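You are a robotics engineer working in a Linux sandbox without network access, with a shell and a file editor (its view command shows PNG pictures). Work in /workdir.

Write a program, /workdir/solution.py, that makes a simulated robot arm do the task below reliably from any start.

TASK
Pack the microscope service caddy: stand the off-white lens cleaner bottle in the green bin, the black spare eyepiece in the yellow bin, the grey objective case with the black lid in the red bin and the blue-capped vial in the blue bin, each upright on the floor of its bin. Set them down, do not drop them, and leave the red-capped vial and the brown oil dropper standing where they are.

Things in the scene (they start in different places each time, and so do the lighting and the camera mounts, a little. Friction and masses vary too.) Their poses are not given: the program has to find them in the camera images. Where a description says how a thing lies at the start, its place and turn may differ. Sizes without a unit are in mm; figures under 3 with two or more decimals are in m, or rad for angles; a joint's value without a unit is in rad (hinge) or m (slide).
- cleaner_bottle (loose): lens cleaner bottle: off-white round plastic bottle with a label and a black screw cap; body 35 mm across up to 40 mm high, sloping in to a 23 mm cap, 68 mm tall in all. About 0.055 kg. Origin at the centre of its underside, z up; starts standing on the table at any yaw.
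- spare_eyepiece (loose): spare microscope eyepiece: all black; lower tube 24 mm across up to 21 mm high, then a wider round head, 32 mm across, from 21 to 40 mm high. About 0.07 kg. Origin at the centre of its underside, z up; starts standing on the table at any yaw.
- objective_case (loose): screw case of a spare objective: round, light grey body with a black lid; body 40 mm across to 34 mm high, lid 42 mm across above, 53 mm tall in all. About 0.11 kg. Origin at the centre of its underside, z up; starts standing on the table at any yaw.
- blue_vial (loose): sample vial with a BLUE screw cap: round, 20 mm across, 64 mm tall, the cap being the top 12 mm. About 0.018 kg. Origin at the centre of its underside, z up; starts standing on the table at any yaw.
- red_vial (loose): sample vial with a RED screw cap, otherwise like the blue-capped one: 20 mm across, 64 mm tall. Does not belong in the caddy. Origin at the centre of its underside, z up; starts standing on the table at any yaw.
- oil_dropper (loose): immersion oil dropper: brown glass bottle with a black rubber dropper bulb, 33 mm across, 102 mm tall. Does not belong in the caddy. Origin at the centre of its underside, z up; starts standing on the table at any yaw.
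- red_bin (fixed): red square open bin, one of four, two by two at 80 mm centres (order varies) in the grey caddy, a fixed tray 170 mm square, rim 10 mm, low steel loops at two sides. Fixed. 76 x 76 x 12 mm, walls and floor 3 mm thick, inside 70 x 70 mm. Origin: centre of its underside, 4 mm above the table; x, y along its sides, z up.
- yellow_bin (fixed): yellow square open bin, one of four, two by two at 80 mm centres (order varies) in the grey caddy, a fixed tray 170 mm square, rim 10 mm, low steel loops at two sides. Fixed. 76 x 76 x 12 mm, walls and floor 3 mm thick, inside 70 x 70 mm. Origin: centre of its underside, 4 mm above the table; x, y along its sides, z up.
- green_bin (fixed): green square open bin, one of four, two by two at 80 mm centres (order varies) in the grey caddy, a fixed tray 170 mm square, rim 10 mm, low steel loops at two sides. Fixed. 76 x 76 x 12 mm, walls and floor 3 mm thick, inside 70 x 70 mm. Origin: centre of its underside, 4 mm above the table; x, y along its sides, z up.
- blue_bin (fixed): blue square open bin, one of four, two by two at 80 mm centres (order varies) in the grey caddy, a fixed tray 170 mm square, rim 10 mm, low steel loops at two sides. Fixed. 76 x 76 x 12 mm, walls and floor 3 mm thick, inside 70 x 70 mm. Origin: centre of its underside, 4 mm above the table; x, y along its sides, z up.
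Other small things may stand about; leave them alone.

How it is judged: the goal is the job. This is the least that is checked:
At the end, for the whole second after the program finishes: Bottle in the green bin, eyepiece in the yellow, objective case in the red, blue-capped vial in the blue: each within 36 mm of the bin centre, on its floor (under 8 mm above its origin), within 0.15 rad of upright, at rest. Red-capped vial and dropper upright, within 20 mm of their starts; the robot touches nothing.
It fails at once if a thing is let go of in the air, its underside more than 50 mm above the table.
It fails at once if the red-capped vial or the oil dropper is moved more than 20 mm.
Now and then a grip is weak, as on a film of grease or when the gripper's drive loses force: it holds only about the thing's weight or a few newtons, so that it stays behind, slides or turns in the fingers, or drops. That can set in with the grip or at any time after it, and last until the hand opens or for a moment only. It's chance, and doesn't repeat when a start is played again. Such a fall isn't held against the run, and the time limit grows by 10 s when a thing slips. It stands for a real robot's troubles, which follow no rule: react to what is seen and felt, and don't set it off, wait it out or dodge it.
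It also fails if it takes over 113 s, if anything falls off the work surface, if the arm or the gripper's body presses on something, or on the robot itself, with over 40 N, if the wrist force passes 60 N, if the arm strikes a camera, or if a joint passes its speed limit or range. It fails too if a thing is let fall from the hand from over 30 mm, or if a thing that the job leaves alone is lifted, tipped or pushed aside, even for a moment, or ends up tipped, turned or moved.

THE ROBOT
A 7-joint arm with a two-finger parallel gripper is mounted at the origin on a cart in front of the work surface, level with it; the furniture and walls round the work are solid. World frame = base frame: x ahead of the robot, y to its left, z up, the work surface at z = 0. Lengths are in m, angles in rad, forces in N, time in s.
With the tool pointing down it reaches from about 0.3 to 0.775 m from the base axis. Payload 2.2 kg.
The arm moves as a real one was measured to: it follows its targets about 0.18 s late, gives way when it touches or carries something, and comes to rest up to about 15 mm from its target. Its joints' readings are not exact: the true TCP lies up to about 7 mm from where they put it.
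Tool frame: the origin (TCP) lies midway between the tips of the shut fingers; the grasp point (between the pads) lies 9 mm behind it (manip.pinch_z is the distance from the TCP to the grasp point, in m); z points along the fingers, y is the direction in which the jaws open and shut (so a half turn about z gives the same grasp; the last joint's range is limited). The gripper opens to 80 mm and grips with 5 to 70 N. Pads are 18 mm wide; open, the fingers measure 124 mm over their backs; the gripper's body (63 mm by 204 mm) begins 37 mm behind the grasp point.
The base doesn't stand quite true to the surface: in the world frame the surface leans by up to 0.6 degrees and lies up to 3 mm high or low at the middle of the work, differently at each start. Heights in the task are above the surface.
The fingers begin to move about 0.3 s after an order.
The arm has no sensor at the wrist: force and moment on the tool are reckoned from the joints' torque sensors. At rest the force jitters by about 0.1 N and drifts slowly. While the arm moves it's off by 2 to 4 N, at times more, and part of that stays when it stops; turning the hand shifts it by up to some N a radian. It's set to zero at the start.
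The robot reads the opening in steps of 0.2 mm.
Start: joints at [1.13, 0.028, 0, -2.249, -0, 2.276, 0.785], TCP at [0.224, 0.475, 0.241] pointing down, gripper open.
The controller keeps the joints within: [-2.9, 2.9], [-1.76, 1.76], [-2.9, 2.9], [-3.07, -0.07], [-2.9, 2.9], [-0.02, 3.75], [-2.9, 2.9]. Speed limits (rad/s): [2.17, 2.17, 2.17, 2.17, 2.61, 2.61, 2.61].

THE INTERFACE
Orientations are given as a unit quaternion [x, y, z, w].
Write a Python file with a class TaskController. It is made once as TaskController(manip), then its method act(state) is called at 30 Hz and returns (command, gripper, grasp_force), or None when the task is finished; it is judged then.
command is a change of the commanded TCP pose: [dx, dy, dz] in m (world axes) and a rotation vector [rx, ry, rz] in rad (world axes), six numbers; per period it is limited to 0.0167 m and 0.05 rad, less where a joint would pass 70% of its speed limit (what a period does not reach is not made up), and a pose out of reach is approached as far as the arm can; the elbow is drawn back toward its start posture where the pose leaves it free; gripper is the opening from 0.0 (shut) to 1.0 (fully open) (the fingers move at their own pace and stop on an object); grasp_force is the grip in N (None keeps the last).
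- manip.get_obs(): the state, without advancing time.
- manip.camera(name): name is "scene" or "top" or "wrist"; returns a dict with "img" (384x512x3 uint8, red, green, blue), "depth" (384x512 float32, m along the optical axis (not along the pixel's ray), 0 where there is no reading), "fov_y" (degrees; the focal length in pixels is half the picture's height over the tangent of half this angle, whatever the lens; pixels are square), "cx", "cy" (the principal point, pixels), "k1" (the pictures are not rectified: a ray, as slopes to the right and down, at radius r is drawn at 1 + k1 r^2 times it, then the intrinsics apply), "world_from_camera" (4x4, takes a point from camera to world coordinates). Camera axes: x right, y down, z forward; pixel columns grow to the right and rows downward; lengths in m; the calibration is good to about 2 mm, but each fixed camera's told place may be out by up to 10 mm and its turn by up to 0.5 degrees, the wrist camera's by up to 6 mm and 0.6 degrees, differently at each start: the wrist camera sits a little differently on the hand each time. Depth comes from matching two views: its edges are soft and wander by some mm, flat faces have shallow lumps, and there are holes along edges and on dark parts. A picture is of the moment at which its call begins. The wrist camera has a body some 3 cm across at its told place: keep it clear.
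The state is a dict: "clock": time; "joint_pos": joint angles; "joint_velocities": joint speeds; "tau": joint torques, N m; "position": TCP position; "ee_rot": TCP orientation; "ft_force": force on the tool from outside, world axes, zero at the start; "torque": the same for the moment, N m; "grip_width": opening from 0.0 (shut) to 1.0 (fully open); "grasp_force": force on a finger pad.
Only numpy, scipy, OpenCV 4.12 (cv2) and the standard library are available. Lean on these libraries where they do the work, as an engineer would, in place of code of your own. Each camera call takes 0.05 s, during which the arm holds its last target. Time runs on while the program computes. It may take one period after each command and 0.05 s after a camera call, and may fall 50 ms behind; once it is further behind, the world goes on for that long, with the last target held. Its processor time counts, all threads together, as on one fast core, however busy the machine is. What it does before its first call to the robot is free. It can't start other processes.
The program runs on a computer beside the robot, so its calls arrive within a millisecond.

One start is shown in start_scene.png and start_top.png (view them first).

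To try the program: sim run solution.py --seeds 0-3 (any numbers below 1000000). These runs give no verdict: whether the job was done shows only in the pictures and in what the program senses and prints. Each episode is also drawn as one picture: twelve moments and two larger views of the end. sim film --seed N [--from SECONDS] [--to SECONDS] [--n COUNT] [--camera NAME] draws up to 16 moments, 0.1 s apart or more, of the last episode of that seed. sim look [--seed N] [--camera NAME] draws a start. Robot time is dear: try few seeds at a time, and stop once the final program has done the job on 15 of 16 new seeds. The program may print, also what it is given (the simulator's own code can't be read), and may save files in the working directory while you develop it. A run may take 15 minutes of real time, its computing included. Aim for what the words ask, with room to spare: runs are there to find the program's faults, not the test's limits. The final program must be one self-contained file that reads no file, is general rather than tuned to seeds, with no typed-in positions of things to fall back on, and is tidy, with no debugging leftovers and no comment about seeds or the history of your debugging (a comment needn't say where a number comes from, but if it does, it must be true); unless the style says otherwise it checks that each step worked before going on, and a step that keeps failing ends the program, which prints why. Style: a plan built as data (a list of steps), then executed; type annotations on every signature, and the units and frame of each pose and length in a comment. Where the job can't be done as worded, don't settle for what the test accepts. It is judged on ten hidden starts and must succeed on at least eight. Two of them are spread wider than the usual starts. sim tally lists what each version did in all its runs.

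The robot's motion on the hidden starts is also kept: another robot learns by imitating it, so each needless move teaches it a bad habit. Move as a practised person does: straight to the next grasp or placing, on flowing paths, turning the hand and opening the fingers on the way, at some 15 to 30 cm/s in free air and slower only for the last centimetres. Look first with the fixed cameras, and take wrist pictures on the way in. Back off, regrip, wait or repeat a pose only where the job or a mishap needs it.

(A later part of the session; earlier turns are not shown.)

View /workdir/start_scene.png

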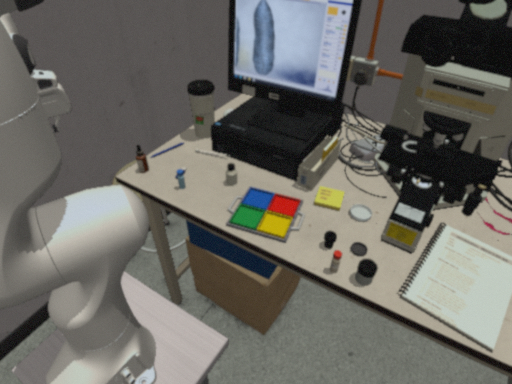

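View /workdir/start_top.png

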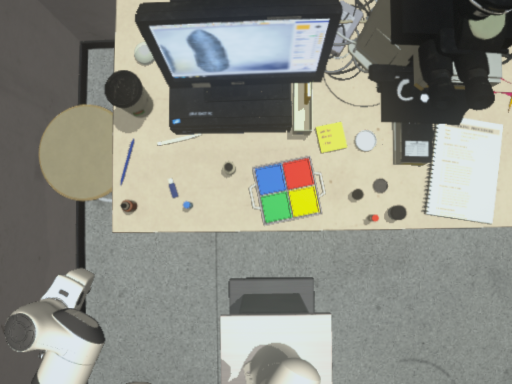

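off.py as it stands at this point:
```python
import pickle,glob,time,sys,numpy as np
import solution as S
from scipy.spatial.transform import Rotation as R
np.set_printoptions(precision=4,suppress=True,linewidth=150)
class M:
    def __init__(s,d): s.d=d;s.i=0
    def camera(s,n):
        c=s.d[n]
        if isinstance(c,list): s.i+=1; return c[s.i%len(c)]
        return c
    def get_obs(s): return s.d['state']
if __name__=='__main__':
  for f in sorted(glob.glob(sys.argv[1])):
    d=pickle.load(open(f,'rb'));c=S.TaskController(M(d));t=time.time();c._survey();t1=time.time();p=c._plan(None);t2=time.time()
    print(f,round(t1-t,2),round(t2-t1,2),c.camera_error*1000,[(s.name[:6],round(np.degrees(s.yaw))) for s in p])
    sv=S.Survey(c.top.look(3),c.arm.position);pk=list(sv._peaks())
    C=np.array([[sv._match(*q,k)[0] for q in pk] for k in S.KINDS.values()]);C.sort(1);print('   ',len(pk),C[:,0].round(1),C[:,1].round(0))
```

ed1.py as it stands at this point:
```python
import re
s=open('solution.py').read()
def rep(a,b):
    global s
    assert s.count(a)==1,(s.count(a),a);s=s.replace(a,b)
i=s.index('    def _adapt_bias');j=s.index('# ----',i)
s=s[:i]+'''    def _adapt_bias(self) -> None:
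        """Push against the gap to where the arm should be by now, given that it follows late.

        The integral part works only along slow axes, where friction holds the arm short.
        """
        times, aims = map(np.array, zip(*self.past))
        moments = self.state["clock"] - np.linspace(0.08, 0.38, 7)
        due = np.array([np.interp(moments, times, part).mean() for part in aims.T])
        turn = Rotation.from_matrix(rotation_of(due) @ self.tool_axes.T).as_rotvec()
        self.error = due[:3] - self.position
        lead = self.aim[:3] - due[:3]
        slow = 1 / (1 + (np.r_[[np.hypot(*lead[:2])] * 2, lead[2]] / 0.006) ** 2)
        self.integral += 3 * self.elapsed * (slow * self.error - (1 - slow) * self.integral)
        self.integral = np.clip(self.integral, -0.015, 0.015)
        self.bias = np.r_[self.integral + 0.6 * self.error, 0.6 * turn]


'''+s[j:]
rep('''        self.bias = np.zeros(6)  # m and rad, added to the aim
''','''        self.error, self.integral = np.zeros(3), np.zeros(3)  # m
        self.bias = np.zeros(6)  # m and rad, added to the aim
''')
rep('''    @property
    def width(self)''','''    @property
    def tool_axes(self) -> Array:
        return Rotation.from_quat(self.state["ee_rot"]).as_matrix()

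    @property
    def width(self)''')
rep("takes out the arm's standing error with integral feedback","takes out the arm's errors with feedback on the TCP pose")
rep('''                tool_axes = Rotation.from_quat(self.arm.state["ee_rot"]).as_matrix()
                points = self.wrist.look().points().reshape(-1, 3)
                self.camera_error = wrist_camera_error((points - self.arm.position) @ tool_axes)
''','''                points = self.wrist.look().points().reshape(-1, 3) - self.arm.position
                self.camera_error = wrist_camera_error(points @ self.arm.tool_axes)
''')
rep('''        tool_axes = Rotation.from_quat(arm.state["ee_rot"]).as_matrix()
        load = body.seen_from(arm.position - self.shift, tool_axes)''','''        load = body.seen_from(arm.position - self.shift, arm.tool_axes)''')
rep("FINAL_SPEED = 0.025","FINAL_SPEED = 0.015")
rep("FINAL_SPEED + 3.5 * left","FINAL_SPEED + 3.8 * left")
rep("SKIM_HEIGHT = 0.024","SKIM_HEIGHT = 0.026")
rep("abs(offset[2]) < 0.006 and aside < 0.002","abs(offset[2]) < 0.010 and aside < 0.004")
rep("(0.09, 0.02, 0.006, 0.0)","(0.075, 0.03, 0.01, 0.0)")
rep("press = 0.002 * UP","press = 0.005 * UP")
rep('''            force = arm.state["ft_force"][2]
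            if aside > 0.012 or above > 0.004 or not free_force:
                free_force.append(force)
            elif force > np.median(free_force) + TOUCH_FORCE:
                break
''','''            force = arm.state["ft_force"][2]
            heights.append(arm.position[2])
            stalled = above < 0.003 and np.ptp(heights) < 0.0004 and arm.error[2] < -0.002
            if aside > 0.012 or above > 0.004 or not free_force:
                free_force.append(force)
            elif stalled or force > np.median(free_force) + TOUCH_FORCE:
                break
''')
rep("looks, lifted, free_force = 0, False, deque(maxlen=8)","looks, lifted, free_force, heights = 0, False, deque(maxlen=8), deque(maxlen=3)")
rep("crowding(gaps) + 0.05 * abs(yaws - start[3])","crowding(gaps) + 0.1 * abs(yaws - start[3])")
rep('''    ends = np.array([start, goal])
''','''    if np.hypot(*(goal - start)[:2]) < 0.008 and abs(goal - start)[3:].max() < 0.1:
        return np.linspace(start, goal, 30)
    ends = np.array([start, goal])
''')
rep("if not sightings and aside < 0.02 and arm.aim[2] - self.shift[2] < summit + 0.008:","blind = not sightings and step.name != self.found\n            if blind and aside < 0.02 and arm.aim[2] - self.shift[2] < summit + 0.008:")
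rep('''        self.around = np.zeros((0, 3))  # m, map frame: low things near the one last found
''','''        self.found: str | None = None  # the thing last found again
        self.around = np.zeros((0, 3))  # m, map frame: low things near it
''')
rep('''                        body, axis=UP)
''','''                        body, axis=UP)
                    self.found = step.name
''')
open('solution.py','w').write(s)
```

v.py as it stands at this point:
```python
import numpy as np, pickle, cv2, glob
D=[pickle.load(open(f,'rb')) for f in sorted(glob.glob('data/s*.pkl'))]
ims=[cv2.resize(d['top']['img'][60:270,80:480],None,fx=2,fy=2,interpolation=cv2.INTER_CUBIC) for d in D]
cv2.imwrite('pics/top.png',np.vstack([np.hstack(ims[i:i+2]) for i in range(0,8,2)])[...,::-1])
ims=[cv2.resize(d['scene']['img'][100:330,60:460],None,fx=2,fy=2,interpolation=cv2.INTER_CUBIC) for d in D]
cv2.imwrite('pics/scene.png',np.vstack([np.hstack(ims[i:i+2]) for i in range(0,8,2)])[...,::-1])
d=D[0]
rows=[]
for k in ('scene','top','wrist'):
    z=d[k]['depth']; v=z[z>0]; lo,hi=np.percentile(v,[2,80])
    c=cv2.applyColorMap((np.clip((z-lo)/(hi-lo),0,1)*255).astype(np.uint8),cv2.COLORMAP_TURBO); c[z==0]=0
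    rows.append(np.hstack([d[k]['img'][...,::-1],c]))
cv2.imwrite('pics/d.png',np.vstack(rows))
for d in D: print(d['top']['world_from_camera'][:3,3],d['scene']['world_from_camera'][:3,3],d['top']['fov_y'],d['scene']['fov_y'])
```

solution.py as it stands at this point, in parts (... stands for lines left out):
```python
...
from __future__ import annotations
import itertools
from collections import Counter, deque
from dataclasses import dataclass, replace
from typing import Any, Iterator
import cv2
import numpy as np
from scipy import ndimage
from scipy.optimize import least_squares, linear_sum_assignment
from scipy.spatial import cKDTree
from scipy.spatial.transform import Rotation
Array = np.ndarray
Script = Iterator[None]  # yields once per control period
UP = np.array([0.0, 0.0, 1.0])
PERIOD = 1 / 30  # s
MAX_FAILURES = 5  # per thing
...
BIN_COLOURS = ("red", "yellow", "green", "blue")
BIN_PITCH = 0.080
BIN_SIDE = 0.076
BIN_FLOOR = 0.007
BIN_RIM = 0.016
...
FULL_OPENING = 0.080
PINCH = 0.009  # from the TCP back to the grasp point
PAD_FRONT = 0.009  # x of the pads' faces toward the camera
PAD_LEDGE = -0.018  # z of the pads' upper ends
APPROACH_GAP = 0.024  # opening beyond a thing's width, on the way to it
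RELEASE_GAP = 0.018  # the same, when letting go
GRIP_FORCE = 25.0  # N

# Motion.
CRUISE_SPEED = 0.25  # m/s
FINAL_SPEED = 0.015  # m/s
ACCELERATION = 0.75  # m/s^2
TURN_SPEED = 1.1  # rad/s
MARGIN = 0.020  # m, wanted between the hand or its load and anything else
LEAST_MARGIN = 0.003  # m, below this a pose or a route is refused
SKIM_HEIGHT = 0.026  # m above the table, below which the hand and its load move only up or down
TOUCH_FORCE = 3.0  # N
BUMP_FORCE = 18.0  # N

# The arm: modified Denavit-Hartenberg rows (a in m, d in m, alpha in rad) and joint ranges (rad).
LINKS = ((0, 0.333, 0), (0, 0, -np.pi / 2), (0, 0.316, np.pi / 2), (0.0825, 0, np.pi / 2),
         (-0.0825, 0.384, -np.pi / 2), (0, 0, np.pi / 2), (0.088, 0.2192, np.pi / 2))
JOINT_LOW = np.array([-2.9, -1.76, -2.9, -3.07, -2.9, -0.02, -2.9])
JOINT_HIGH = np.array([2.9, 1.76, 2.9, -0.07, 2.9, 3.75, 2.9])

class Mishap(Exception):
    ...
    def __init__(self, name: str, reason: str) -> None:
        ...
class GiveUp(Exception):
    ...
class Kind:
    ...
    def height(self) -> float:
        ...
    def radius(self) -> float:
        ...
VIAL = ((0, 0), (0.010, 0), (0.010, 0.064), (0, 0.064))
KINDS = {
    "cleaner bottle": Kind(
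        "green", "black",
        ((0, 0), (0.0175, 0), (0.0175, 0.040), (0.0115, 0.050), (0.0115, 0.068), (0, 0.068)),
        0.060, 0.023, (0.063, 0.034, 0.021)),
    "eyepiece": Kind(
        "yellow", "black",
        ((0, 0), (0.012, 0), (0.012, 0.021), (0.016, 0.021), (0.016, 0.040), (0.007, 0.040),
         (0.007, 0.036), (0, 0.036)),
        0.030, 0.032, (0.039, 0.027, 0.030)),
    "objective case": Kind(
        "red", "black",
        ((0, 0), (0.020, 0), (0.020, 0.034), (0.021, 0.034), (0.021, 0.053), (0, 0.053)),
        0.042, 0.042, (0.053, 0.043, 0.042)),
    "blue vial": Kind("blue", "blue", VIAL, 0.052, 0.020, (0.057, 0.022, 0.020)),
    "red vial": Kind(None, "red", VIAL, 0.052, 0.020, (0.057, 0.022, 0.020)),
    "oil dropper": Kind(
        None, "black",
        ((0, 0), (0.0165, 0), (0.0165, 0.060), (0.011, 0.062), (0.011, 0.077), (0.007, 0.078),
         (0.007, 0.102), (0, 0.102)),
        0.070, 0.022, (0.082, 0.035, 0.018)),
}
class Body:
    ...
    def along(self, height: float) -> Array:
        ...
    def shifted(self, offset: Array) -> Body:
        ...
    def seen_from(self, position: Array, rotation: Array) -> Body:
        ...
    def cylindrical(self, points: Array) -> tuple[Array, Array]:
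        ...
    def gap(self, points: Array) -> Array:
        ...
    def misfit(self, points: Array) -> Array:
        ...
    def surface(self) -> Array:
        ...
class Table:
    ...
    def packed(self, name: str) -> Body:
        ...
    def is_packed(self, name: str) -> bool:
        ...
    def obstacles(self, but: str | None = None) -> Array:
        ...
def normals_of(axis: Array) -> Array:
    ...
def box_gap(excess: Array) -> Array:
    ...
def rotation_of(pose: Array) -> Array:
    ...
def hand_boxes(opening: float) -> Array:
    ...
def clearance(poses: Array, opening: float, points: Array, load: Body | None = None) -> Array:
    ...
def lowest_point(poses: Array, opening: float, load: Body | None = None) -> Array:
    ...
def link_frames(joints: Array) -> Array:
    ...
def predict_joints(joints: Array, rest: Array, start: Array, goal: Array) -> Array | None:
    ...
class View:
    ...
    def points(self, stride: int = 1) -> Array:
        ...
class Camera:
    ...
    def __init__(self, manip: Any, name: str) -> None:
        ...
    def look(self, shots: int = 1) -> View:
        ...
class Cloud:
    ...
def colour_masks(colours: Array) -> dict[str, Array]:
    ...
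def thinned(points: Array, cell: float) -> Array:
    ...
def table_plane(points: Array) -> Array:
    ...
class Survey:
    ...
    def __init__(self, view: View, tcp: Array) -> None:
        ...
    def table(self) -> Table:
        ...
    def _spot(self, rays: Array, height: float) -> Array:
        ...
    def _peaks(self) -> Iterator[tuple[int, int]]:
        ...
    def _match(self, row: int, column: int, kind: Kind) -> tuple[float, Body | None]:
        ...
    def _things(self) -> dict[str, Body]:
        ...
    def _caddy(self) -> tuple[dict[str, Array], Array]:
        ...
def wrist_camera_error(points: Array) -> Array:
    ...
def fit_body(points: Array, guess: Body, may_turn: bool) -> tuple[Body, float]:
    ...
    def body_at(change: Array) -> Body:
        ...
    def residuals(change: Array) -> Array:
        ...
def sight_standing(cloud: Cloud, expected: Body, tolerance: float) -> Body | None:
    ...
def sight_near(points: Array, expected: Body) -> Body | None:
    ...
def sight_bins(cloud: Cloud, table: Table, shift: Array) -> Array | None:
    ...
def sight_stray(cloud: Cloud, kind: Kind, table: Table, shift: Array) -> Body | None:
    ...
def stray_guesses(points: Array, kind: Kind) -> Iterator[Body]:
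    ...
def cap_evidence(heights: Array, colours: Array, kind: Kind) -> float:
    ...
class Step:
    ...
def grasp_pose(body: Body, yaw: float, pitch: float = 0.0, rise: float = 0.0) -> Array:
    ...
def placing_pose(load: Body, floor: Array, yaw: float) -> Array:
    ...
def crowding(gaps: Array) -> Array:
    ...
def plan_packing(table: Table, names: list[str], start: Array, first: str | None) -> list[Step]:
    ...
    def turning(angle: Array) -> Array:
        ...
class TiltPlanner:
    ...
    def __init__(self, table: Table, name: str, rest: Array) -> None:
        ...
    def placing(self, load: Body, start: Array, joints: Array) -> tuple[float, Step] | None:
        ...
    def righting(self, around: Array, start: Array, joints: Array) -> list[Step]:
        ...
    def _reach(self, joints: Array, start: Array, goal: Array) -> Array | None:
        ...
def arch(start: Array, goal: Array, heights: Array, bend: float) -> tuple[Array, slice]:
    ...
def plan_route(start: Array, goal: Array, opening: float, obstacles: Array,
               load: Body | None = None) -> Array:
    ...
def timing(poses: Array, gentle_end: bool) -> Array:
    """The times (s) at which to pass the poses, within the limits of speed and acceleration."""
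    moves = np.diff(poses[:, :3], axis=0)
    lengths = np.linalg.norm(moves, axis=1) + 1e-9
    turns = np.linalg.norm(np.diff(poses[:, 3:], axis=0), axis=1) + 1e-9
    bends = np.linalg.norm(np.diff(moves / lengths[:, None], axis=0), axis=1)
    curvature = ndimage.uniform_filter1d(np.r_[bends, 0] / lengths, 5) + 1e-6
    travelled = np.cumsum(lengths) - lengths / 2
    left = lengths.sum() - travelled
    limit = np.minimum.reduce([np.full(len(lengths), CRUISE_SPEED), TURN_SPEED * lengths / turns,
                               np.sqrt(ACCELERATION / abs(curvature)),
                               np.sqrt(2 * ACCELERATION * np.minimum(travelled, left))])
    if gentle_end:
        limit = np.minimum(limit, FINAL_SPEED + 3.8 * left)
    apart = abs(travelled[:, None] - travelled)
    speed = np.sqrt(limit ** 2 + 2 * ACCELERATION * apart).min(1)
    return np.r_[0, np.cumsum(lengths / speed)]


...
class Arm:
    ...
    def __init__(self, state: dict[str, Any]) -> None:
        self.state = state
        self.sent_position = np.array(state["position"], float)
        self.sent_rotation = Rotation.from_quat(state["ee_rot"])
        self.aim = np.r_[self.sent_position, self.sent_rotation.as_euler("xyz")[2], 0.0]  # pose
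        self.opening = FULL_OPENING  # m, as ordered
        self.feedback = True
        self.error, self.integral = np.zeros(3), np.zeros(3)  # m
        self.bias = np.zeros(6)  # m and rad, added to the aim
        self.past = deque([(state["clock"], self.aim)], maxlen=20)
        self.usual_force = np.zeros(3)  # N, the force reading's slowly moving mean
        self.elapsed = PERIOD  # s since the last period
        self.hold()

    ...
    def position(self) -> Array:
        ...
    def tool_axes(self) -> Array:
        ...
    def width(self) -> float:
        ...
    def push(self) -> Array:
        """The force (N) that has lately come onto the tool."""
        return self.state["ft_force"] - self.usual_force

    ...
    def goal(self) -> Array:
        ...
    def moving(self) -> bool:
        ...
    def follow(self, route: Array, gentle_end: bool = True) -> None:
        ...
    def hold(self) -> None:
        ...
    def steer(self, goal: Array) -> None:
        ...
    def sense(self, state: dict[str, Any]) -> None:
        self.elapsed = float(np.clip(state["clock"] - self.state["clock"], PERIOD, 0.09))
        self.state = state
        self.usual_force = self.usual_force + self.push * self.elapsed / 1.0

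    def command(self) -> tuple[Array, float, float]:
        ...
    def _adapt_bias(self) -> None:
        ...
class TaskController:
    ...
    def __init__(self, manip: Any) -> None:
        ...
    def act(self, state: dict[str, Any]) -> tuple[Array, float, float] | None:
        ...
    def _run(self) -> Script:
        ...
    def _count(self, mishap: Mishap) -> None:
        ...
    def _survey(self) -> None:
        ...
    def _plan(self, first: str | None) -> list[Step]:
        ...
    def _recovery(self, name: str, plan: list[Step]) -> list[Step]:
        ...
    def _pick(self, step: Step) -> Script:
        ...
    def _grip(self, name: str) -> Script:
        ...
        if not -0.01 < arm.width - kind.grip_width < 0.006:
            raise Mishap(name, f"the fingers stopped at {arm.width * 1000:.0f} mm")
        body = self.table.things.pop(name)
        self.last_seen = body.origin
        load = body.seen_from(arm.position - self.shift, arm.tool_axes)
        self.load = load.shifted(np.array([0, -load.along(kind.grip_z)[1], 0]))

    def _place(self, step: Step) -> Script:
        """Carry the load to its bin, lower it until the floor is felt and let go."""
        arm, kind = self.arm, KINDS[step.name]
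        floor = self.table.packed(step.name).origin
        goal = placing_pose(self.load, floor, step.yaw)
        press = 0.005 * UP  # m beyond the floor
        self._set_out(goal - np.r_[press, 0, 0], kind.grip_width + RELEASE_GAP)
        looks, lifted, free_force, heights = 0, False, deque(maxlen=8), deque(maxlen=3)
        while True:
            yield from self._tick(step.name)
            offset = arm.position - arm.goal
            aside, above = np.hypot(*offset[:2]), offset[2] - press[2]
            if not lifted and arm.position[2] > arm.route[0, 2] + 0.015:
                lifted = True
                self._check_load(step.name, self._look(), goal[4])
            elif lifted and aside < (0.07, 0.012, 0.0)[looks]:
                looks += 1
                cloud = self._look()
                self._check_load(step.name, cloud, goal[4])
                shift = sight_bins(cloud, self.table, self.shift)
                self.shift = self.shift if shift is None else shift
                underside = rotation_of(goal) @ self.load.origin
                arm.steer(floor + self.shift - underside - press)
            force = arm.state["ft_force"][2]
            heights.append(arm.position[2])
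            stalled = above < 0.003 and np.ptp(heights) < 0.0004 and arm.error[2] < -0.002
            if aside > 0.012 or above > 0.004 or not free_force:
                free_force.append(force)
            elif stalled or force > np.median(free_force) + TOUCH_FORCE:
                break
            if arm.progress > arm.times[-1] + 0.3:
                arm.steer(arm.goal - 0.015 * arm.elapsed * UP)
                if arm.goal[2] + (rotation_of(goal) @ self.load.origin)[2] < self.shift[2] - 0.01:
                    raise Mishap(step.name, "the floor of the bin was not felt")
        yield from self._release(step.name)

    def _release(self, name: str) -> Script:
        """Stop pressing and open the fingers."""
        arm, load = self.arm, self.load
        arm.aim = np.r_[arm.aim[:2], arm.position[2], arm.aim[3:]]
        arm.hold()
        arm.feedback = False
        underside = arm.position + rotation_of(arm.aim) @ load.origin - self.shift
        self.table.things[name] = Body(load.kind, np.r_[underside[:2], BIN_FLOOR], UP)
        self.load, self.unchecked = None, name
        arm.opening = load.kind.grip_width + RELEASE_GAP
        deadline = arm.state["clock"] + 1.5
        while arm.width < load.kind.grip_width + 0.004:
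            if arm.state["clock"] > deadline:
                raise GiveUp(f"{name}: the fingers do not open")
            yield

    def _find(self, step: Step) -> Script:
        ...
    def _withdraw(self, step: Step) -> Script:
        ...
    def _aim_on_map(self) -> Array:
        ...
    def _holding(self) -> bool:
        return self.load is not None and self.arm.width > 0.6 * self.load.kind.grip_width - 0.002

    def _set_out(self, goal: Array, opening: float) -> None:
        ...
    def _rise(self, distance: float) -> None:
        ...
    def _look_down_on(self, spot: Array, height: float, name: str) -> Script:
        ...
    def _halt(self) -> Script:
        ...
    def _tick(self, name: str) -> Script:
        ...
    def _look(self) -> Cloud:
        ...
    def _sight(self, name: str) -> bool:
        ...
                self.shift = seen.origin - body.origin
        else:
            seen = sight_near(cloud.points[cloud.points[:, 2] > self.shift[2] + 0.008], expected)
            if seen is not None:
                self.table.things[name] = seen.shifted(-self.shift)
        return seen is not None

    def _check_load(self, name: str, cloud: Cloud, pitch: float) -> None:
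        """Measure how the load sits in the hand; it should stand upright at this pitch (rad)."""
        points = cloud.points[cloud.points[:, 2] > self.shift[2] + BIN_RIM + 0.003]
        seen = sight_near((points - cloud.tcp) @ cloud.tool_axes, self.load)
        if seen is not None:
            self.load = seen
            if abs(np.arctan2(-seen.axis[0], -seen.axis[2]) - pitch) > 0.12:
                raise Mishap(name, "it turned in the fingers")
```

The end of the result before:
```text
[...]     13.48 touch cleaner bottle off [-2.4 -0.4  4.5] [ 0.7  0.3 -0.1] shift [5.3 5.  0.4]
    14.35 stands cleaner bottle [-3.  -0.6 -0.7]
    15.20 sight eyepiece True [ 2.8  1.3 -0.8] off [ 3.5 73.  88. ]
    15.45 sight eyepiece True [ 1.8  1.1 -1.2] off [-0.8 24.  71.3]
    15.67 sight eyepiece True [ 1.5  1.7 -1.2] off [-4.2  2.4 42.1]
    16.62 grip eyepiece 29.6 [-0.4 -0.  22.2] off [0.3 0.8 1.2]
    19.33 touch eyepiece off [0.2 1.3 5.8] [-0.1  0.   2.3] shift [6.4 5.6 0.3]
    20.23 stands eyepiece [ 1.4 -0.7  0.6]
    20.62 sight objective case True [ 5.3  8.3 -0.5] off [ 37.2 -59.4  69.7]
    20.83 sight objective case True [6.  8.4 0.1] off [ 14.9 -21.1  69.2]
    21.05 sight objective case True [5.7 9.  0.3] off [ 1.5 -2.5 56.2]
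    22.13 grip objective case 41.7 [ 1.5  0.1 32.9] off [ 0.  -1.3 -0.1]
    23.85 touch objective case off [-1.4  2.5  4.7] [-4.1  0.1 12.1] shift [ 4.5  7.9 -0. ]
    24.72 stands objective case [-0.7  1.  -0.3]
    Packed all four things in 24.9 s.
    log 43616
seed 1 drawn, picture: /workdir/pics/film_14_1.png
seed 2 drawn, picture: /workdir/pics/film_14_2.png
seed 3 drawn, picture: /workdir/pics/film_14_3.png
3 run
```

```bash
cd /workdir; python3 pl.py 43616 3 20
```

View /workdir/pics/p.png

View /workdir/pics/film_14_2.png

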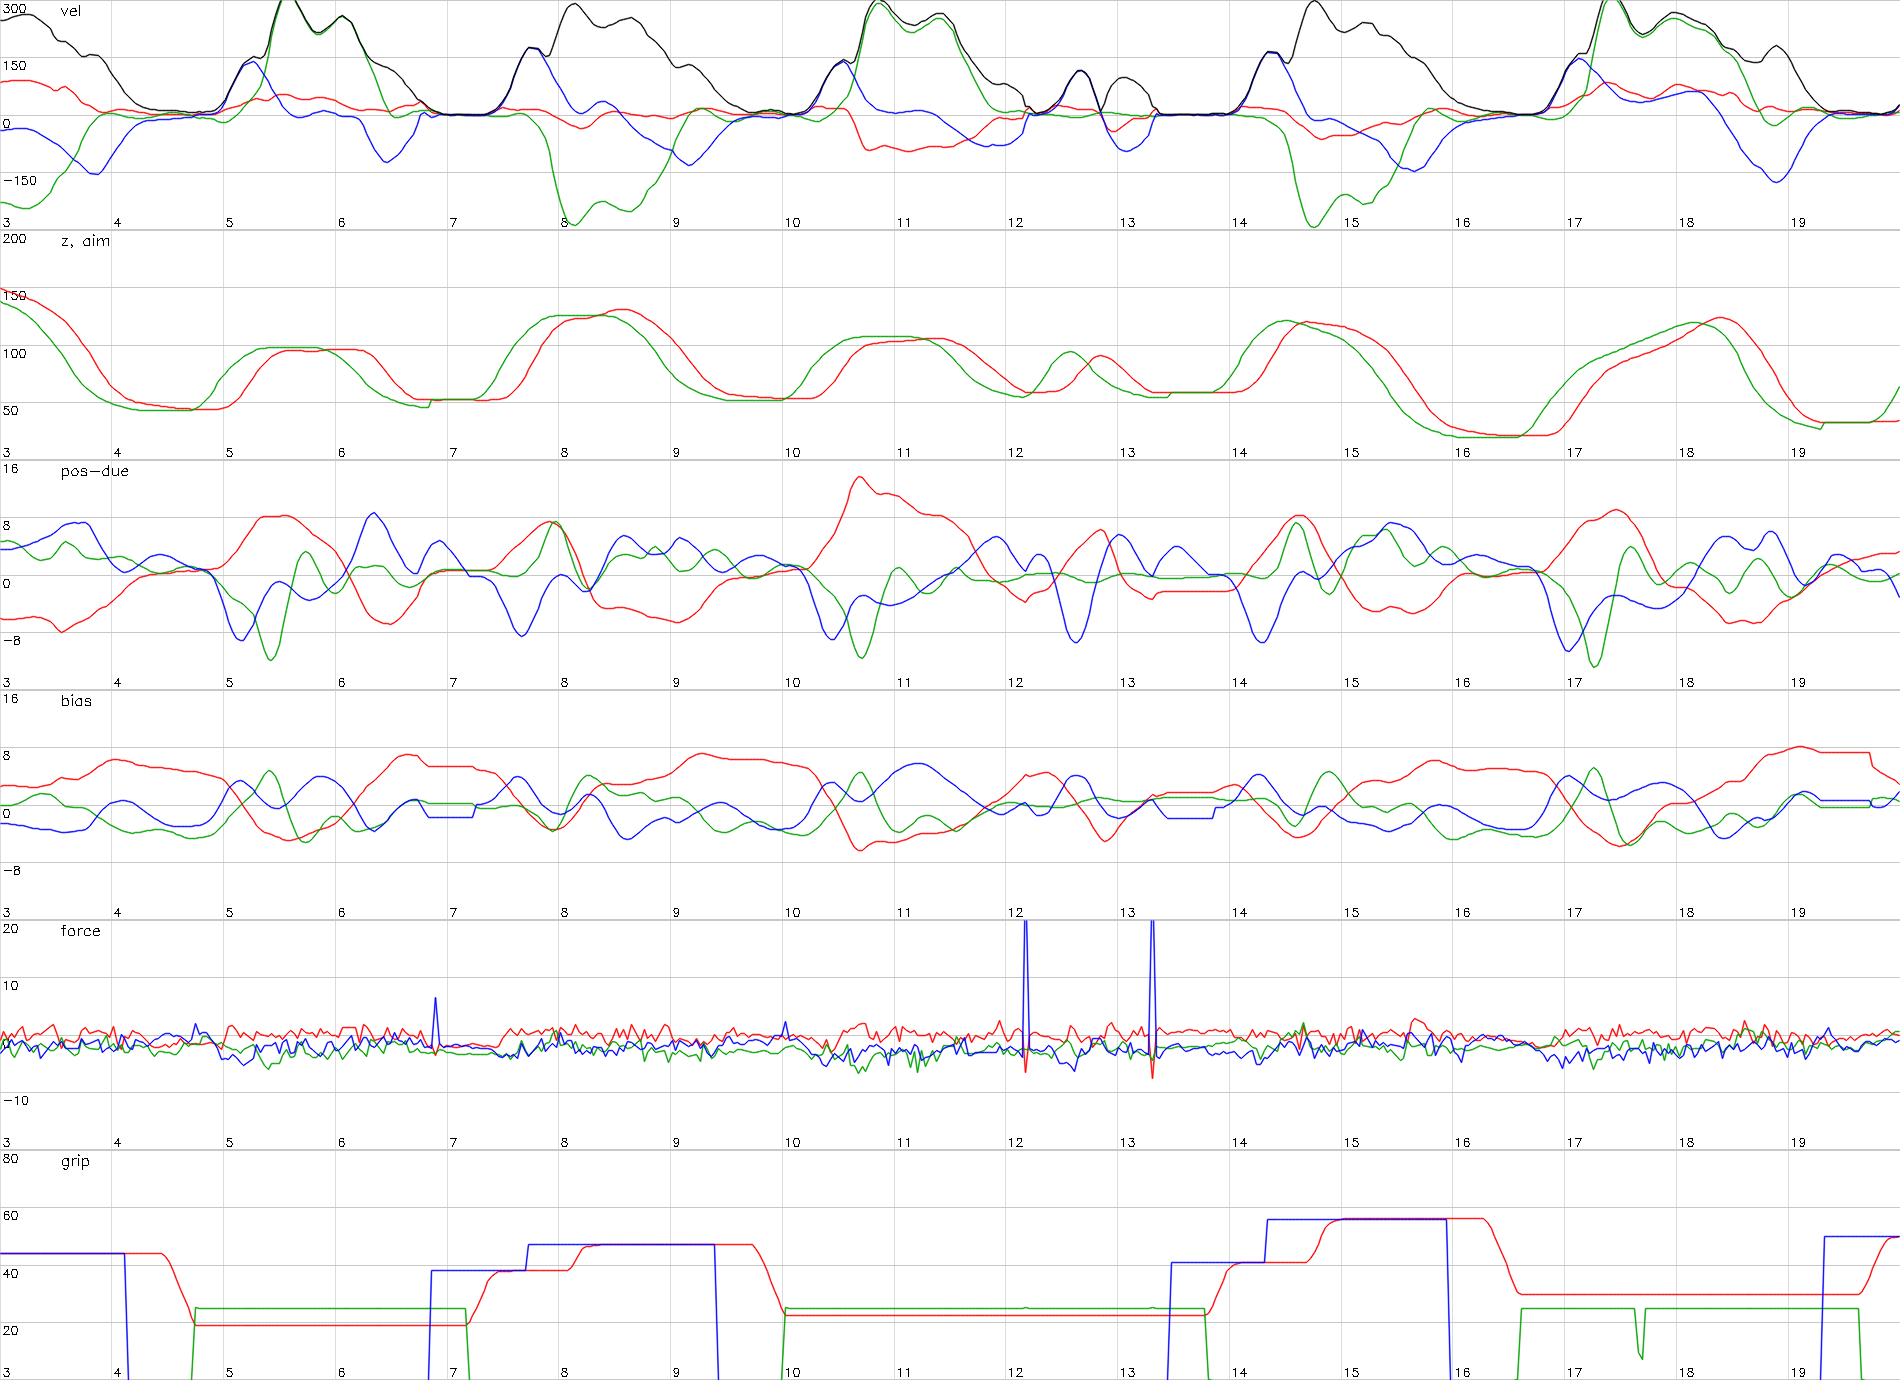

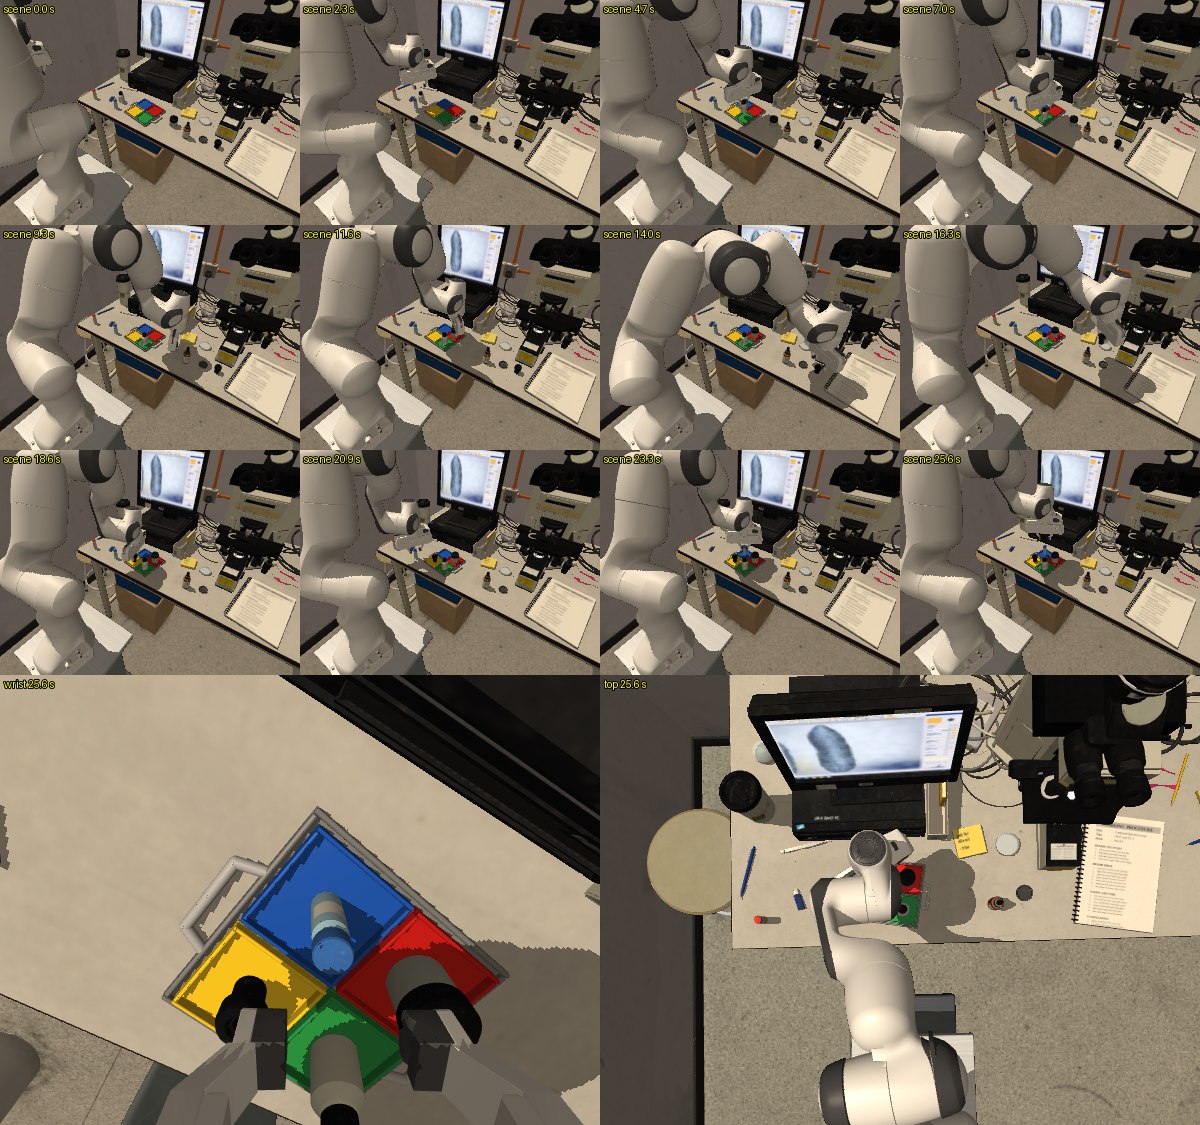

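```bash
cd /workdir; cat > edlib.py <<'E'
s=open('solution.py').read()
def rep(a,b):
    global s
    assert s.count(a)==1,(s.count(a),a);s=s.replace(a,b)
def between(a,b,new):
    global s
    assert s.count(a)==1,a
    i=s.index(a);j=s.index(b,i+1);s=s[:i]+new+s[j:]
def save(): open('solution.py','w').write(s)
E
cat > ed2.py <<'E'
from edlib import *
rep("FINAL_SPEED = 0.015","FINAL_SPEED = 0.012")
rep("FINAL_SPEED + 3.8 * left","FINAL_SPEED + 3.5 * left")
rep('''BUMP_FORCE = 18.0  # N
''','''BUMP_FORCE = 15.0  # N
PRESS = 0.003  # m by which a placing aims below the floor
''')
rep('''        self.usual_force = np.zeros(3)  # N, the force reading's slowly moving mean
''','''        self.forces = deque([state["ft_force"]], maxlen=3)  # N, the latest readings
        self.usual_force = np.zeros(3)  # N, their slowly moving mean
''')
rep('''        """The force (N) that has lately come onto the tool."""
        return self.state["ft_force"] - self.usual_force''','''        """The force (N) that has lately come onto the tool and stayed."""
        return np.median(self.forces, axis=0) - self.usual_force''')
rep('''        self.usual_force = self.usual_force + self.push * self.elapsed / 1.0''','''        self.forces.append(state["ft_force"])
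        self.usual_force = self.usual_force + 0.02 * self.push''')
between("    def _place(self","    def _release(self",'''    def _place(self, step: Step) -> Script:
        """Carry the load to its bin, lower it until it stands on the floor and let go."""
        arm = self.arm
        goal = placing_pose(self.load, self.table.packed(step.name).origin - PRESS * UP, step.yaw)
        self._set_out(goal, self.load.kind.grip_width + RELEASE_GAP)
        looks, lifted, patience = 0, False, 0.6
        free_forces, heights = deque(maxlen=8), deque(maxlen=3)
        while True:
            yield from self._tick(step.name)
            offset = arm.position - arm.goal
            aside, above = np.hypot(*offset[:2]), offset[2] - PRESS
            if not lifted and arm.position[2] > arm.route[0, 2] + 0.015:
                lifted = True
                self._check_load(step.name, self._look(), goal[4])
            elif lifted and aside < (0.07, 0.012, 0.0)[looks]:
                looks += 1
                self._aim_at_bin(step.name, goal)
            force = arm.state["ft_force"][2]
            heights.append(arm.position[2])
            stalled = above < 0.002 and np.ptp(heights) < 0.0004 and arm.error[2] < -0.002
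            if aside > 0.012 or above > 0.004 or not free_forces:
                free_forces.append(force)
            elif stalled or force > np.median(free_forces) + TOUCH_FORCE:
                break
            if arm.progress > arm.times[-1] + patience:  # nothing felt: it may slide in the fingers
                self._aim_at_bin(step.name, goal)
                if arm.position[2] - arm.goal[2] - PRESS < 0.002:
                    break
                patience += 0.6
                if patience > 2:
                    raise Mishap(step.name, "it does not get down to the floor of its bin")
        yield from self._release(step.name)

''')
rep('''        """Stop pressing and open the fingers."""''','''        """Ease off and open the fingers."""''')
rep("arm.position[2], arm.aim[3:]]","arm.position[2] - 0.001, arm.aim[3:]]")
between("    def _check_load(self","            if abs(np.arctan2",'''    def _aim_at_bin(self, name: str, goal: Array) -> None:
        """Look at the load and the bins, and trim the way to the planned goal pose."""
        cloud = self._look()
        self._check_load(name, cloud, goal[4])
        shift = sight_bins(cloud, self.table, self.shift)
        if shift is not None:
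            self.shift = shift
        floor = self.table.packed(name).origin + self.shift
        self.arm.steer(floor - PRESS * UP - rotation_of(goal) @ self.load.origin)

    def _check_load(self, name: str, cloud: Cloud, pitch: float) -> None:
        """Measure how the load sits in the hand; it should stand upright at this pitch (rad)."""
        points = cloud.points[cloud.points[:, 2] > self.shift[2] + BIN_RIM + 0.003]
        points = (points - cloud.tcp) @ cloud.tool_axes
        kind, up = self.load.kind, UP @ cloud.tool_axes
        hanging = Body(kind, -PINCH * UP - kind.grip_z * up, up)
        seen = sight_near(points, self.load) or sight_near(points, hanging)
        if seen is not None:
            self.load = seen
''')
rep('''        return self.load is not None and self.arm.width > 0.6 * self.load.kind.grip_width - 0.002''','''        """Whether the load is still between the fingers, which close further once it is gone."""
        if self.load is None:
            return False
        slack = self.arm.state["grasp_force"] < 1
        return self.arm.width > (self.load.kind.grip_width - 0.007 if slack else 0.012)''')
save()
E
python3 ed2.py
cat > offtilt.py <<'E'
import numpy as np,pickle,glob,time,collections
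import solution as S
from off import M
from multiprocessing import Pool
def one(k):
    rng=np.random.default_rng(k);f=sorted(glob.glob('data/s*.pkl'))[k%8];c=S.TaskController(M(pickle.load(open(f,'rb'))));c._survey();T=c.table
    names=[n for n,x in S.KINDS.items() if x.bin];rng.shuffle(names);name=names[0]
    for n in names[1:1+rng.integers(4)]: T.things[n]=T.packed(n)
    b=T.things.pop(name);K=b.kind;cc=np.mean(list(T.bins.values()),0)
    while 1:
        mid=b.origin+rng.random()*(T.packed(name).origin-b.origin)+np.r_[rng.normal(0,.04,2),0]
        a=rng.uniform(-np.pi,np.pi);ax=np.array([np.cos(a),np.sin(a),0]);inc=(abs((mid-cc)[:2]@T.caddy_axes)<.1).all();mid[2]=K.radius+.016*inc
        body=S.Body(K,mid-ax*K.height/2,ax)
        if body.gap(T.obstacles()).min()>.003 and mid[0]>.42: break
    T.things[name]=body
    start=np.r_[mid[:2],.17,rng.uniform(-.5,2),0];q=S.predict_joints(c.rest,c.rest,c.arm.aim,start)
    t=time.time()
    try:
        st=S.TiltPlanner(T,name,c.rest).righting(np.zeros((0,3)),start,q);dt=time.time()-t
        g=S.grasp_pose(body,st[0].yaw,st[0].pitch,st[0].rise);r1=S.plan_route(start,g,K.grip_width+.024,T.obstacles());del T.things[name]
        load=body.seen_from(g[:3],S.rotation_of(g));g2=S.placing_pose(load,T.packed(name).origin,st[1].yaw);r2=S.plan_route(g,g2,K.grip_width+.018,T.obstacles(),load)
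        return 'ok',name,mid.round(2),round(np.degrees(a)),np.degrees([start[3],st[0].yaw,st[0].pitch,st[1].yaw,st[1].pitch]).round(),st[0].rise,round(dt,2),r1[:,2].max().round(2),r2[:,2].max().round(2),S.timing(r2,True)[-1].round(1)
    except S.GiveUp as e: return str(e)[-30:],name,mid.round(2),round(np.degrees(a)),round(np.degrees(start[3])),round(body.gap(T.obstacles(but=name)).min(),3),round(time.time()-t,2)
if __name__=='__main__':
    r=Pool(4).map(one,range(160))
    for x in r[:25]: print(*x)
    for x in r: 
        if x[0]!='ok': print(*x)
    print(collections.Counter(x[0] for x in r),max(x[6] for x in r))
E
OMP_NUM_THREADS=1 python3 offtilt.py
```

```text
re the hand cannot stand it up objective case [ 0.51 -0.12  0.02] 38 76 0.058 0.11
ok cleaner bottle [0.51 0.   0.03] 118 [ 30. -62. -45. -62.  45.] 0.0 0.02 0.17 0.1 2.3
re the hand cannot stand it up blue vial [0.45 0.1  0.03] 82 -2 0.007 0.01
re the hand cannot stand it up blue vial [0.45 0.14 0.01] -8 -6 0.009 0.01
re the hand cannot stand it up blue vial [ 0.44 -0.11  0.01] 174 24 0.069 0.15
ok blue vial [0.51 0.17 0.01] -42 [ 30. -42.  27. -42. -63.] 0.008 0.03 0.17 0.1 2.4
re the hand cannot stand it up cleaner bottle [0.53 0.31 0.02] -61 69 0.094 0.13
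re the hand cannot stand it up cleaner bottle [0.57 0.17 0.02] -20 44 0.019 0.03
re the hand cannot stand it up blue vial [0.55 0.19 0.01] -8 6 0.079 0.05
re the hand cannot stand it up blue vial [ 0.56 -0.05  0.03] 150 95 0.047 0.08
ok objective case [ 0.49 -0.    0.04] -131 [ 70.  49. -45.  49.  45.] 0.0 0.03 0.17 0.09 2.3
re the hand cannot stand it up blue vial [0.45 0.13 0.01] 154 -19 0.022 0.01
re the hand cannot stand it up eyepiece [0.5  0.43 0.02] -97 67 0.16 0.16
re the hand cannot stand it up blue vial [0.5  0.13 0.01] 161 59 0.064 0.1
ok cleaner bottle [0.52 0.23 0.02] 26 [ 78.  26.  27. -64. -63.] 0.003 0.12 0.17 0.12 3.2
ok cleaner bottle [0.51 0.16 0.02] -127 [  74. -127.   36.  -52.  -54.] 0.0 0.12 0.17 0.14 3.3
re the hand cannot stand it up eyepiece [ 0.56 -0.25  0.02] -172 97 0.027 0.01
re the hand cannot stand it up cleaner bottle [ 0.46 -0.19  0.02] -41 33 0.012 0.02
re the hand cannot stand it up cleaner bottle [0.58 0.4  0.02] 52 54 0.099 0.1
ok blue vial [0.47 0.3  0.01] 101 [ 49. 101.  36. 101. -54.] 0.008 0.02 0.17 0.13 3.2
ok cleaner bottle [0.43 0.08 0.03] 50 [ 10.  50.  45. -40. -45.] 0.0 0.03 0.17 0.1 2.9
re the hand cannot stand it up cleaner bottle [0.55 0.11 0.03] 63 0 0.028 0.09
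re the hand cannot stand it up eyepiece [ 0.49 -0.09  0.02] 176 93 0.123 0.08
ok objective case [0.52 0.04 0.02] -107 [   3. -107.   36.  -92.  -54.] 0.0 0.04 0.17 0.09 2.4
ok objective case [ 0.55 -0.07  0.02] 25 [ 97.  25.  27.  40. -63.] 0.0 0.11 0.17 0.1 2.6
re the hand cannot stand it up objective case [ 0.51 -0.12  0.02] 38 76 0.058 0.11
re the hand cannot stand it up blue vial [0.45 0.1  0.03] 82 -2 0.007 0.01
re the hand cannot stand it up blue vial [0.45 0.14 0.01] -8 -6 0.009 0.01
re the hand cannot stand it up blue vial [ 0.44 -0.11  0.01] 174 24 0.069 0.15
re the hand cannot stand it up cleaner bottle [0.53 0.31 0.02] -61 69 0.094 0.13
re the hand cannot stand it up cleaner bottle [0.57 0.17 0.02] -20 44 0.019 0.03
re the hand cannot stand it up blue vial [0.55 0.19 0.01] -8 6 0.079 0.05
re the hand cannot stand it up blue vial [ 0.56 -0.05  0.03] 150 95 0.047 0.08
re the hand cannot stand it up blue vial [0.45 0.13 0.01] 154 -19 0.022 0.01
re the hand cannot stand it up eyepiece [0.5  0.43 0.02] -97 67 0.16 0.16
re the hand cannot stand it up blue vial [0.5  0.13 0.01] 161 59 0.064 0.1
re the hand cannot stand it up eyepiece [ 0.56 -0.25  0.02] -172 97 0.027 0.01
re the hand cannot stand it up cleaner bottle [ 0.46 -0.19  0.02] -41 33 0.012 0.02
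re the hand cannot stand it up cleaner bottle [0.58 0.4  0.02] 52 54 0.099 0.1
re the hand cannot stand it up cleaner bottle [0.55 0.11 0.03] 63 0 0.028 0.09
re the hand cannot stand it up eyepiece [ 0.49 -0.09  0.02] 176 93 0.123 0.08
re the hand cannot stand it up objective case [ 0.54 -0.28  0.02] 17 62 0.022 0.02
re the hand cannot stand it up blue vial [0.49 0.25 0.01] -176 0 0.016 0.01
re the hand cannot stand it up eyepiece [0.51 0.14 0.02] -61 97 0.056 0.04
re the hand cannot stand it up blue vial [0.49 0.12 0.01] -173 28 0.067 0.12
re the hand cannot stand it up cleaner bottle [0.5  0.32 0.02] -62 -13 0.042 0.02
re the hand cannot stand it up objective case [ 0.52 -0.16  0.02] 168 68 0.028 0.01
re the hand cannot stand it up blue vial [ 0.51 -0.09  0.01] 104 98 0.043 0.05
re the hand cannot stand it up cleaner bottle [ 0.54 -0.08  0.03] 13 97 0.07 0.07
re the hand cannot stand it up eyepiece [0.47 0.34 0.02] -18 112 0.119 0.14
re the hand cannot stand it up eyepiece [0.53 0.03 0.03] 152 39 0.005 0.02
re the hand cannot stand it up cleaner bottle [ 0.57 -0.28  0.02] -54 45 0.037 0.01
re the hand cannot stand it up eyepiece [ 0.5  -0.27  0.02] -99 79 0.011 0.01
re the hand cannot stand it up eyepiece [0.58 0.07 0.03] -121 20 0.06 0.05
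re the hand cannot stand it up objective case [0.43 0.15 0.02] -175 83 0.094 0.14
re the hand cannot stand it up objective case [ 0.42 -0.05  0.02] 53 -19 0.032 0.1
is no clear route for the hand eyepiece [ 0.57 -0.14  0.02] -102 87 0.079 0.26
re the hand cannot stand it up objective case [0.54 0.16 0.02] 169 28 0.085 0.14
re the hand cannot stand it up cleaner bottle [0.56 0.09 0.03] 60 89 0.062 0.04
re the hand cannot stand it up cleaner bottle [0.63 0.31 0.02] -16 67 0.008 0.01
re the hand cannot stand it up blue vial [ 0.49 -0.19  0.01] 162 109 0.03 0.01
re the hand cannot stand it up cleaner bottle [0.54 0.13 0.02] 179 114 0.05 0.02
re the hand cannot stand it up cleaner bottle [0.48 0.15 0.03] 153 45 0.029 0.06
re the hand cannot stand it up blue vial [ 0.45 -0.26  0.01] -118 24 0.096 0.1
re the hand cannot stand it up objective case [0.6  0.2  0.02] 34 11 0.044 0.02
re the hand cannot stand it up eyepiece [0.49 0.07 0.03] -22 37 0.036 0.06
re the hand cannot stand it up eyepiece [0.52 0.22 0.02] 69 -10 0.058 0.07
re the hand cannot stand it up cleaner bottle [0.52 0.12 0.02] 16 34 0.03 0.1
re the hand cannot stand it up eyepiece [ 0.48 -0.04  0.02] -15 1 0.08 0.02
re the hand cannot stand it up objective case [0.53 0.03 0.02] -164 46 0.036 0.1
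re the hand cannot stand it up objective case [ 0.47 -0.16  0.02] -68 53 0.027 0.03
re the hand cannot stand it up blue vial [ 0.52 -0.05  0.03] 9 -28 0.037 0.1
re the hand cannot stand it up blue vial [0.52 0.09 0.03] -175 31 0.068 0.01
re the hand cannot stand it up cleaner bottle [0.53 0.17 0.02] -40 86 0.082 0.01
re the hand cannot stand it up cleaner bottle [0.56 0.16 0.02] 43 -13 0.017 0.02
re the hand cannot stand it up blue vial [0.57 0.03 0.03] 1 38 0.068 0.05
re the hand cannot stand it up eyepiece [0.54 0.17 0.02] 158 3 0.07 0.02
re the hand cannot stand it up blue vial [0.5  0.14 0.01] 11 32 0.046 0.11
is no clear route for the hand eyepiece [ 0.61 -0.2   0.02] -112 49 0.048 0.13
re the hand cannot stand it up blue vial [ 0.55 -0.03  0.03] 144 83 0.031 0.06
re the hand cannot stand it up eyepiece [0.56 0.11 0.03] -135 72 0.008 0.02
re the hand cannot stand it up eyepiece [0.46 0.04 0.03] 146 12 0.026 0.2
re the hand cannot stand it up cleaner bottle [0.58 0.33 0.02] 23 98 0.072 0.01
re the hand cannot stand it up eyepiece [ 0.46 -0.12  0.02] 89 -24 0.083 0.05
re the hand cannot stand it up cleaner bottle [0.54 0.01 0.03] 25 12 0.017 0.02
re the hand cannot stand it up eyepiece [0.57 0.11 0.02] 173 12 0.067 0.16
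re the hand cannot stand it up objective case [ 0.48 -0.22  0.02] 141 52 0.043 0.08
re the hand cannot stand it up objective case [ 0.54 -0.1   0.02] 91 77 0.08 0.12
re the hand cannot stand it up cleaner bottle [ 0.55 -0.24  0.02] -106 98 0.052 0.12
re the hand cannot stand it up eyepiece [0.71 0.24 0.02] -130 18 0.015 0.01
re the hand cannot stand it up objective case [ 0.57 -0.06  0.02] -1 90 0.062 0.04
re the hand cannot stand it up eyepiece [0.59 0.19 0.02] 52 34 0.063 0.01
re the hand cannot stand it up objective case [ 0.53 -0.15  0.02] -71 71 0.03 0.04
re the hand cannot stand it up cleaner bottle [0.46 0.31 0.02] -167 68 0.04 0.01
re the hand cannot stand it up blue vial [0.47 0.25 0.01] 23 49 0.028 0.01
re the hand cannot stand it up eyepiece [ 0.57 -0.03  0.03] -20 27 0.079 0.07
re the hand cannot stand it up cleaner bottle [0.5  0.17 0.02] 112 104 0.05 0.05
re the hand cannot stand it up objective case [0.59 0.13 0.02] -123 113 0.04 0.04
re the hand cannot stand it up objective case [ 0.56 -0.06  0.02] -145 34 0.014 0.03
re the hand cannot stand it up cleaner bottle [0.5  0.21 0.02] 107 79 0.03 0.01
re the hand cannot stand it up blue vial [0.54 0.16 0.01] 160 2 0.034 0.01
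re the hand cannot stand it up blue vial [ 0.52 -0.16  0.01] -9 53 0.064 0.03
re the hand cannot stand it up blue vial [ 0.48 -0.09  0.01] 33 64 0.058 0.04
re the hand cannot stand it up eyepiece [0.62 0.08 0.02] 21 38 0.021 0.02
re the hand cannot stand it up blue vial [0.48 0.14 0.01] -42 14 0.091 0.04
re the hand cannot stand it up objective case [ 0.54 -0.01  0.04] 138 27 0.029 0.1
re the hand cannot stand it up eyepiece [ 0.54 -0.22  0.02] -154 106 0.007 0.01
re the hand cannot stand it up blue vial [0.54 0.14 0.01] -109 42 0.05 0.04
re the hand cannot stand it up cleaner bottle [0.54 0.21 0.02] -67 56 0.025 0.01
re the hand cannot stand it up cleaner bottle [ 0.55 -0.06  0.03] -8 -28 0.029 0.11
re the hand cannot stand it up eyepiece [ 0.52 -0.37  0.02] 104 102 0.039 0.01
re the hand cannot stand it up eyepiece [0.52 0.22 0.02] -152 47 0.071 0.07
re the hand cannot stand it up cleaner bottle [0.51 0.18 0.02] 81 2 0.058 0.01
re the hand cannot stand it up cleaner bottle [0.63 0.22 0.02] 58 1 0.014 0.01
re the hand cannot stand it up blue vial [0.47 0.27 0.01] 175 21 0.025 0.01
re the hand cannot stand it up cleaner bottle [0.53 0.18 0.02] -42 115 0.02 0.05
Counter({'re the hand cannot stand it up': 89, 'ok': 69, 'is no clear route for the hand': 2}) 0.26
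```

```bash
cd /workdir; cat > diag.py <<'E'
import numpy as np,pickle
import solution as S
rest=np.array([1.13,.028,0,-2.249,0,2.276,.785])
a0=np.array([.224,.475,.241,1.13,0])
np.set_printoptions(precision=2,suppress=True,linewidth=200)
for xy in ((.5,.25),(.5,0),(.5,-.25)):
  print(xy);start=np.r_[xy,.17,.5,0];q=S.predict_joints(rest,rest,a0,start)
  print('     ',' '.join(f'{y:4d}' for y in range(-180,241,15)))
  for p in (-72,-63,-54,-45,-36,-27,27,36,45,54):
    row=[]
    for y in range(-180,241,15):
        j=S.predict_joints(q,rest,start,np.r_[xy,.03,np.radians(y),np.radians(p)])
        row.append('   .' if j is None else f'{int(S.link_frames(j)[4,2,3]*1000):4d}')
    print(f'{p:5d}',' '.join(row))
E
python3 diag.py
```

```text
(0.5, 0.25)
      -180 -165 -150 -135 -120 -105  -90  -75  -60  -45  -30  -15    0   15   30   45   60   75   90  105  120  135  150  165  180  195  210  225  240
  -72    .    .    .    .    .    .    .    .  119    .    .    .    .    .    .    .    .    .    .    .    .    .  167  167    .    .    .    .    .
  -63    .    .    .    .    .    .    .  160  146  128    .    .    .    .    .    .    .    .    .    .    .  194  195  197  200  205  210  207  204
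  -54    .    .    .    .    .    .    .  184  170  153  132  103    .    .    .    .    .    .    .    .  216  216  218  221  224  227  230  229  228
  -45    .    .    .    .    .    .    .  205  192  177  159  140    .    .    .    .    .    .    .  231  232  234  236  239  242  245  247  247  245
  -36    .    .    .    .    .    .    .  222  211  198  185  171  160    .    .    .    .    .  236  239  242  245  249  252  255  257  258  259  257
  -27    .    .    .    .    .    .    .  234  225  216  206  197  189  187  201    .    .  233  238  243  248  252  255  259  262  264  265  265  264
   27  209  229  238  240  243  245  249  252  255  258  261  263  264  264  264  263  261  258  255  251  248  244  241  239  242    .    .    .  188
   36  222  240  246  246  245  244  245  247  249  252  254  256  258  259  258  256  254  251  248  245  242  241  241  247    .    .    .    .    .
   45    .    .    .  241  239  237  236  236  237  239  242  244  246  247  246  245  242  239  235  233  232  232  236  242  247    .    .    .    .
   54    .    .    .  227  225  223  221  221  221  222  224  226  229  230  229  227  224  220  218  216  216  218  223  228  230    .    .    .    .
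(0.5, 0)
      -180 -165 -150 -135 -120 -105  -90  -75  -60  -45  -30  -15    0   15   30   45   60   75   90  105  120  135  150  165  180  195  210  225  240
  -72    .    .    .    .    .  129    .    .    .    .    .    .    .    .    .    .    .    .    .    .    .  176  177  179  181  181  179  177  175
  -63    .    .    .    .    .  156  141    .    .    .    .    .    .    .    .    .    .    .    .    .  203  204  205  206  207  207  206  204  202
  -54    .    .    .    .    .  180  165  145    .    .    .    .    .    .    .    .    .    .    .  224  225  226  228  229  230  229  228  226  224
  -45    .    .    .    .    .  200  186  168  147    .    .    .    .    .    .    .    .    .    .  241  242  244  245  246  247  247  245  244  242
  -36    .    .    .    .  228  217  205  191  175  160    .    .    .    .    .    .    .    .  251  252  254  256  257  258  259  258  257  255    .
  -27    .    .    .    .  239  230  221  210  200  191  185    .    .    .    .    .    .  254  256  258  260  262  263  264  265  265  263  262    .
   27  242  246  248  250  253  255  258  260  262  264  265  264  263  261  259  256  254  251  248  245  244  245  263    .    .    .    .    .    .
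   36  246  248  248  248  249  250  252  254  256  258  258  258  257  255  253  250  247  245  243  243  245  256    .    .    .    .    .    .    .
   45    .  241  240  240  240  240  241  242  244  246  247  247  245  243  241  238  235  233  233  234  239  246    .    .    .    .    .    .    .
   54    .  227  226  225  225  224  225  226  227  228  230  230  228  226  223  220  218  217  217  220  225  230  230    .    .    .    .    .    .
(0.5, -0.25)
      -180 -165 -150 -135 -120 -105  -90  -75  -60  -45  -30  -15    0   15   30   45   60   75   90  105  120  135  150  165  180  195  210  225  240
  -72    .    .    .    .    .    .    .    .    .    .    .    .  178  178  177  175  174  173  172  173    .    .    .    .    .    .    .    .    .
  -63    .    .    .  159    .    .    .    .    .    .    .    .  204  204  202  201  200  199  200  201  203  206  208  207  204  201    .    .    .
  -54    .    .    .  183  168    .    .    .    .    .    .    .    .  224  223  221  221  221  223  224  227  228  230  229  227  224    .    .    .
  -45    .    .    .  203  188  171  150    .    .    .    .    .    .  239  237  237  237  239  240  242  244  246  247  246  245  242    .    .    .
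  -36    .    .    .  219  206  192  177  164    .    .    .    .    .  245  245  246  248  250  252  255  257  258  259  258  257  254    .    .    .
  -27    .    .  240  231  221  211  200  191  186  200    .    .    .    .  247  251  254  256  259  261  263  264  265  264  263    .    .    .    .
   27  240  244  248  252  256  259  261  263  265  265  264  261  258  253  249  245  240  236  232  227  222  216  208  200  194  187    .    .    .
   36  241  243  245  247  249  252  255  257  258  259  258  255  251  247  242  238  234  231  229  230  230    .    .    .    .    .    .    .    .
   45  235  235  236  237  238  240  242  244  246  247  246  243  239  234  230  226  223  222  224  232    .    .    .    .    .    .    .    .    .
   54  223  222  221  221  222  223  225  227  229  230  230  226  221  216  212  209  207  208  213  228    .    .    .    .    .    .    .    .    .
```

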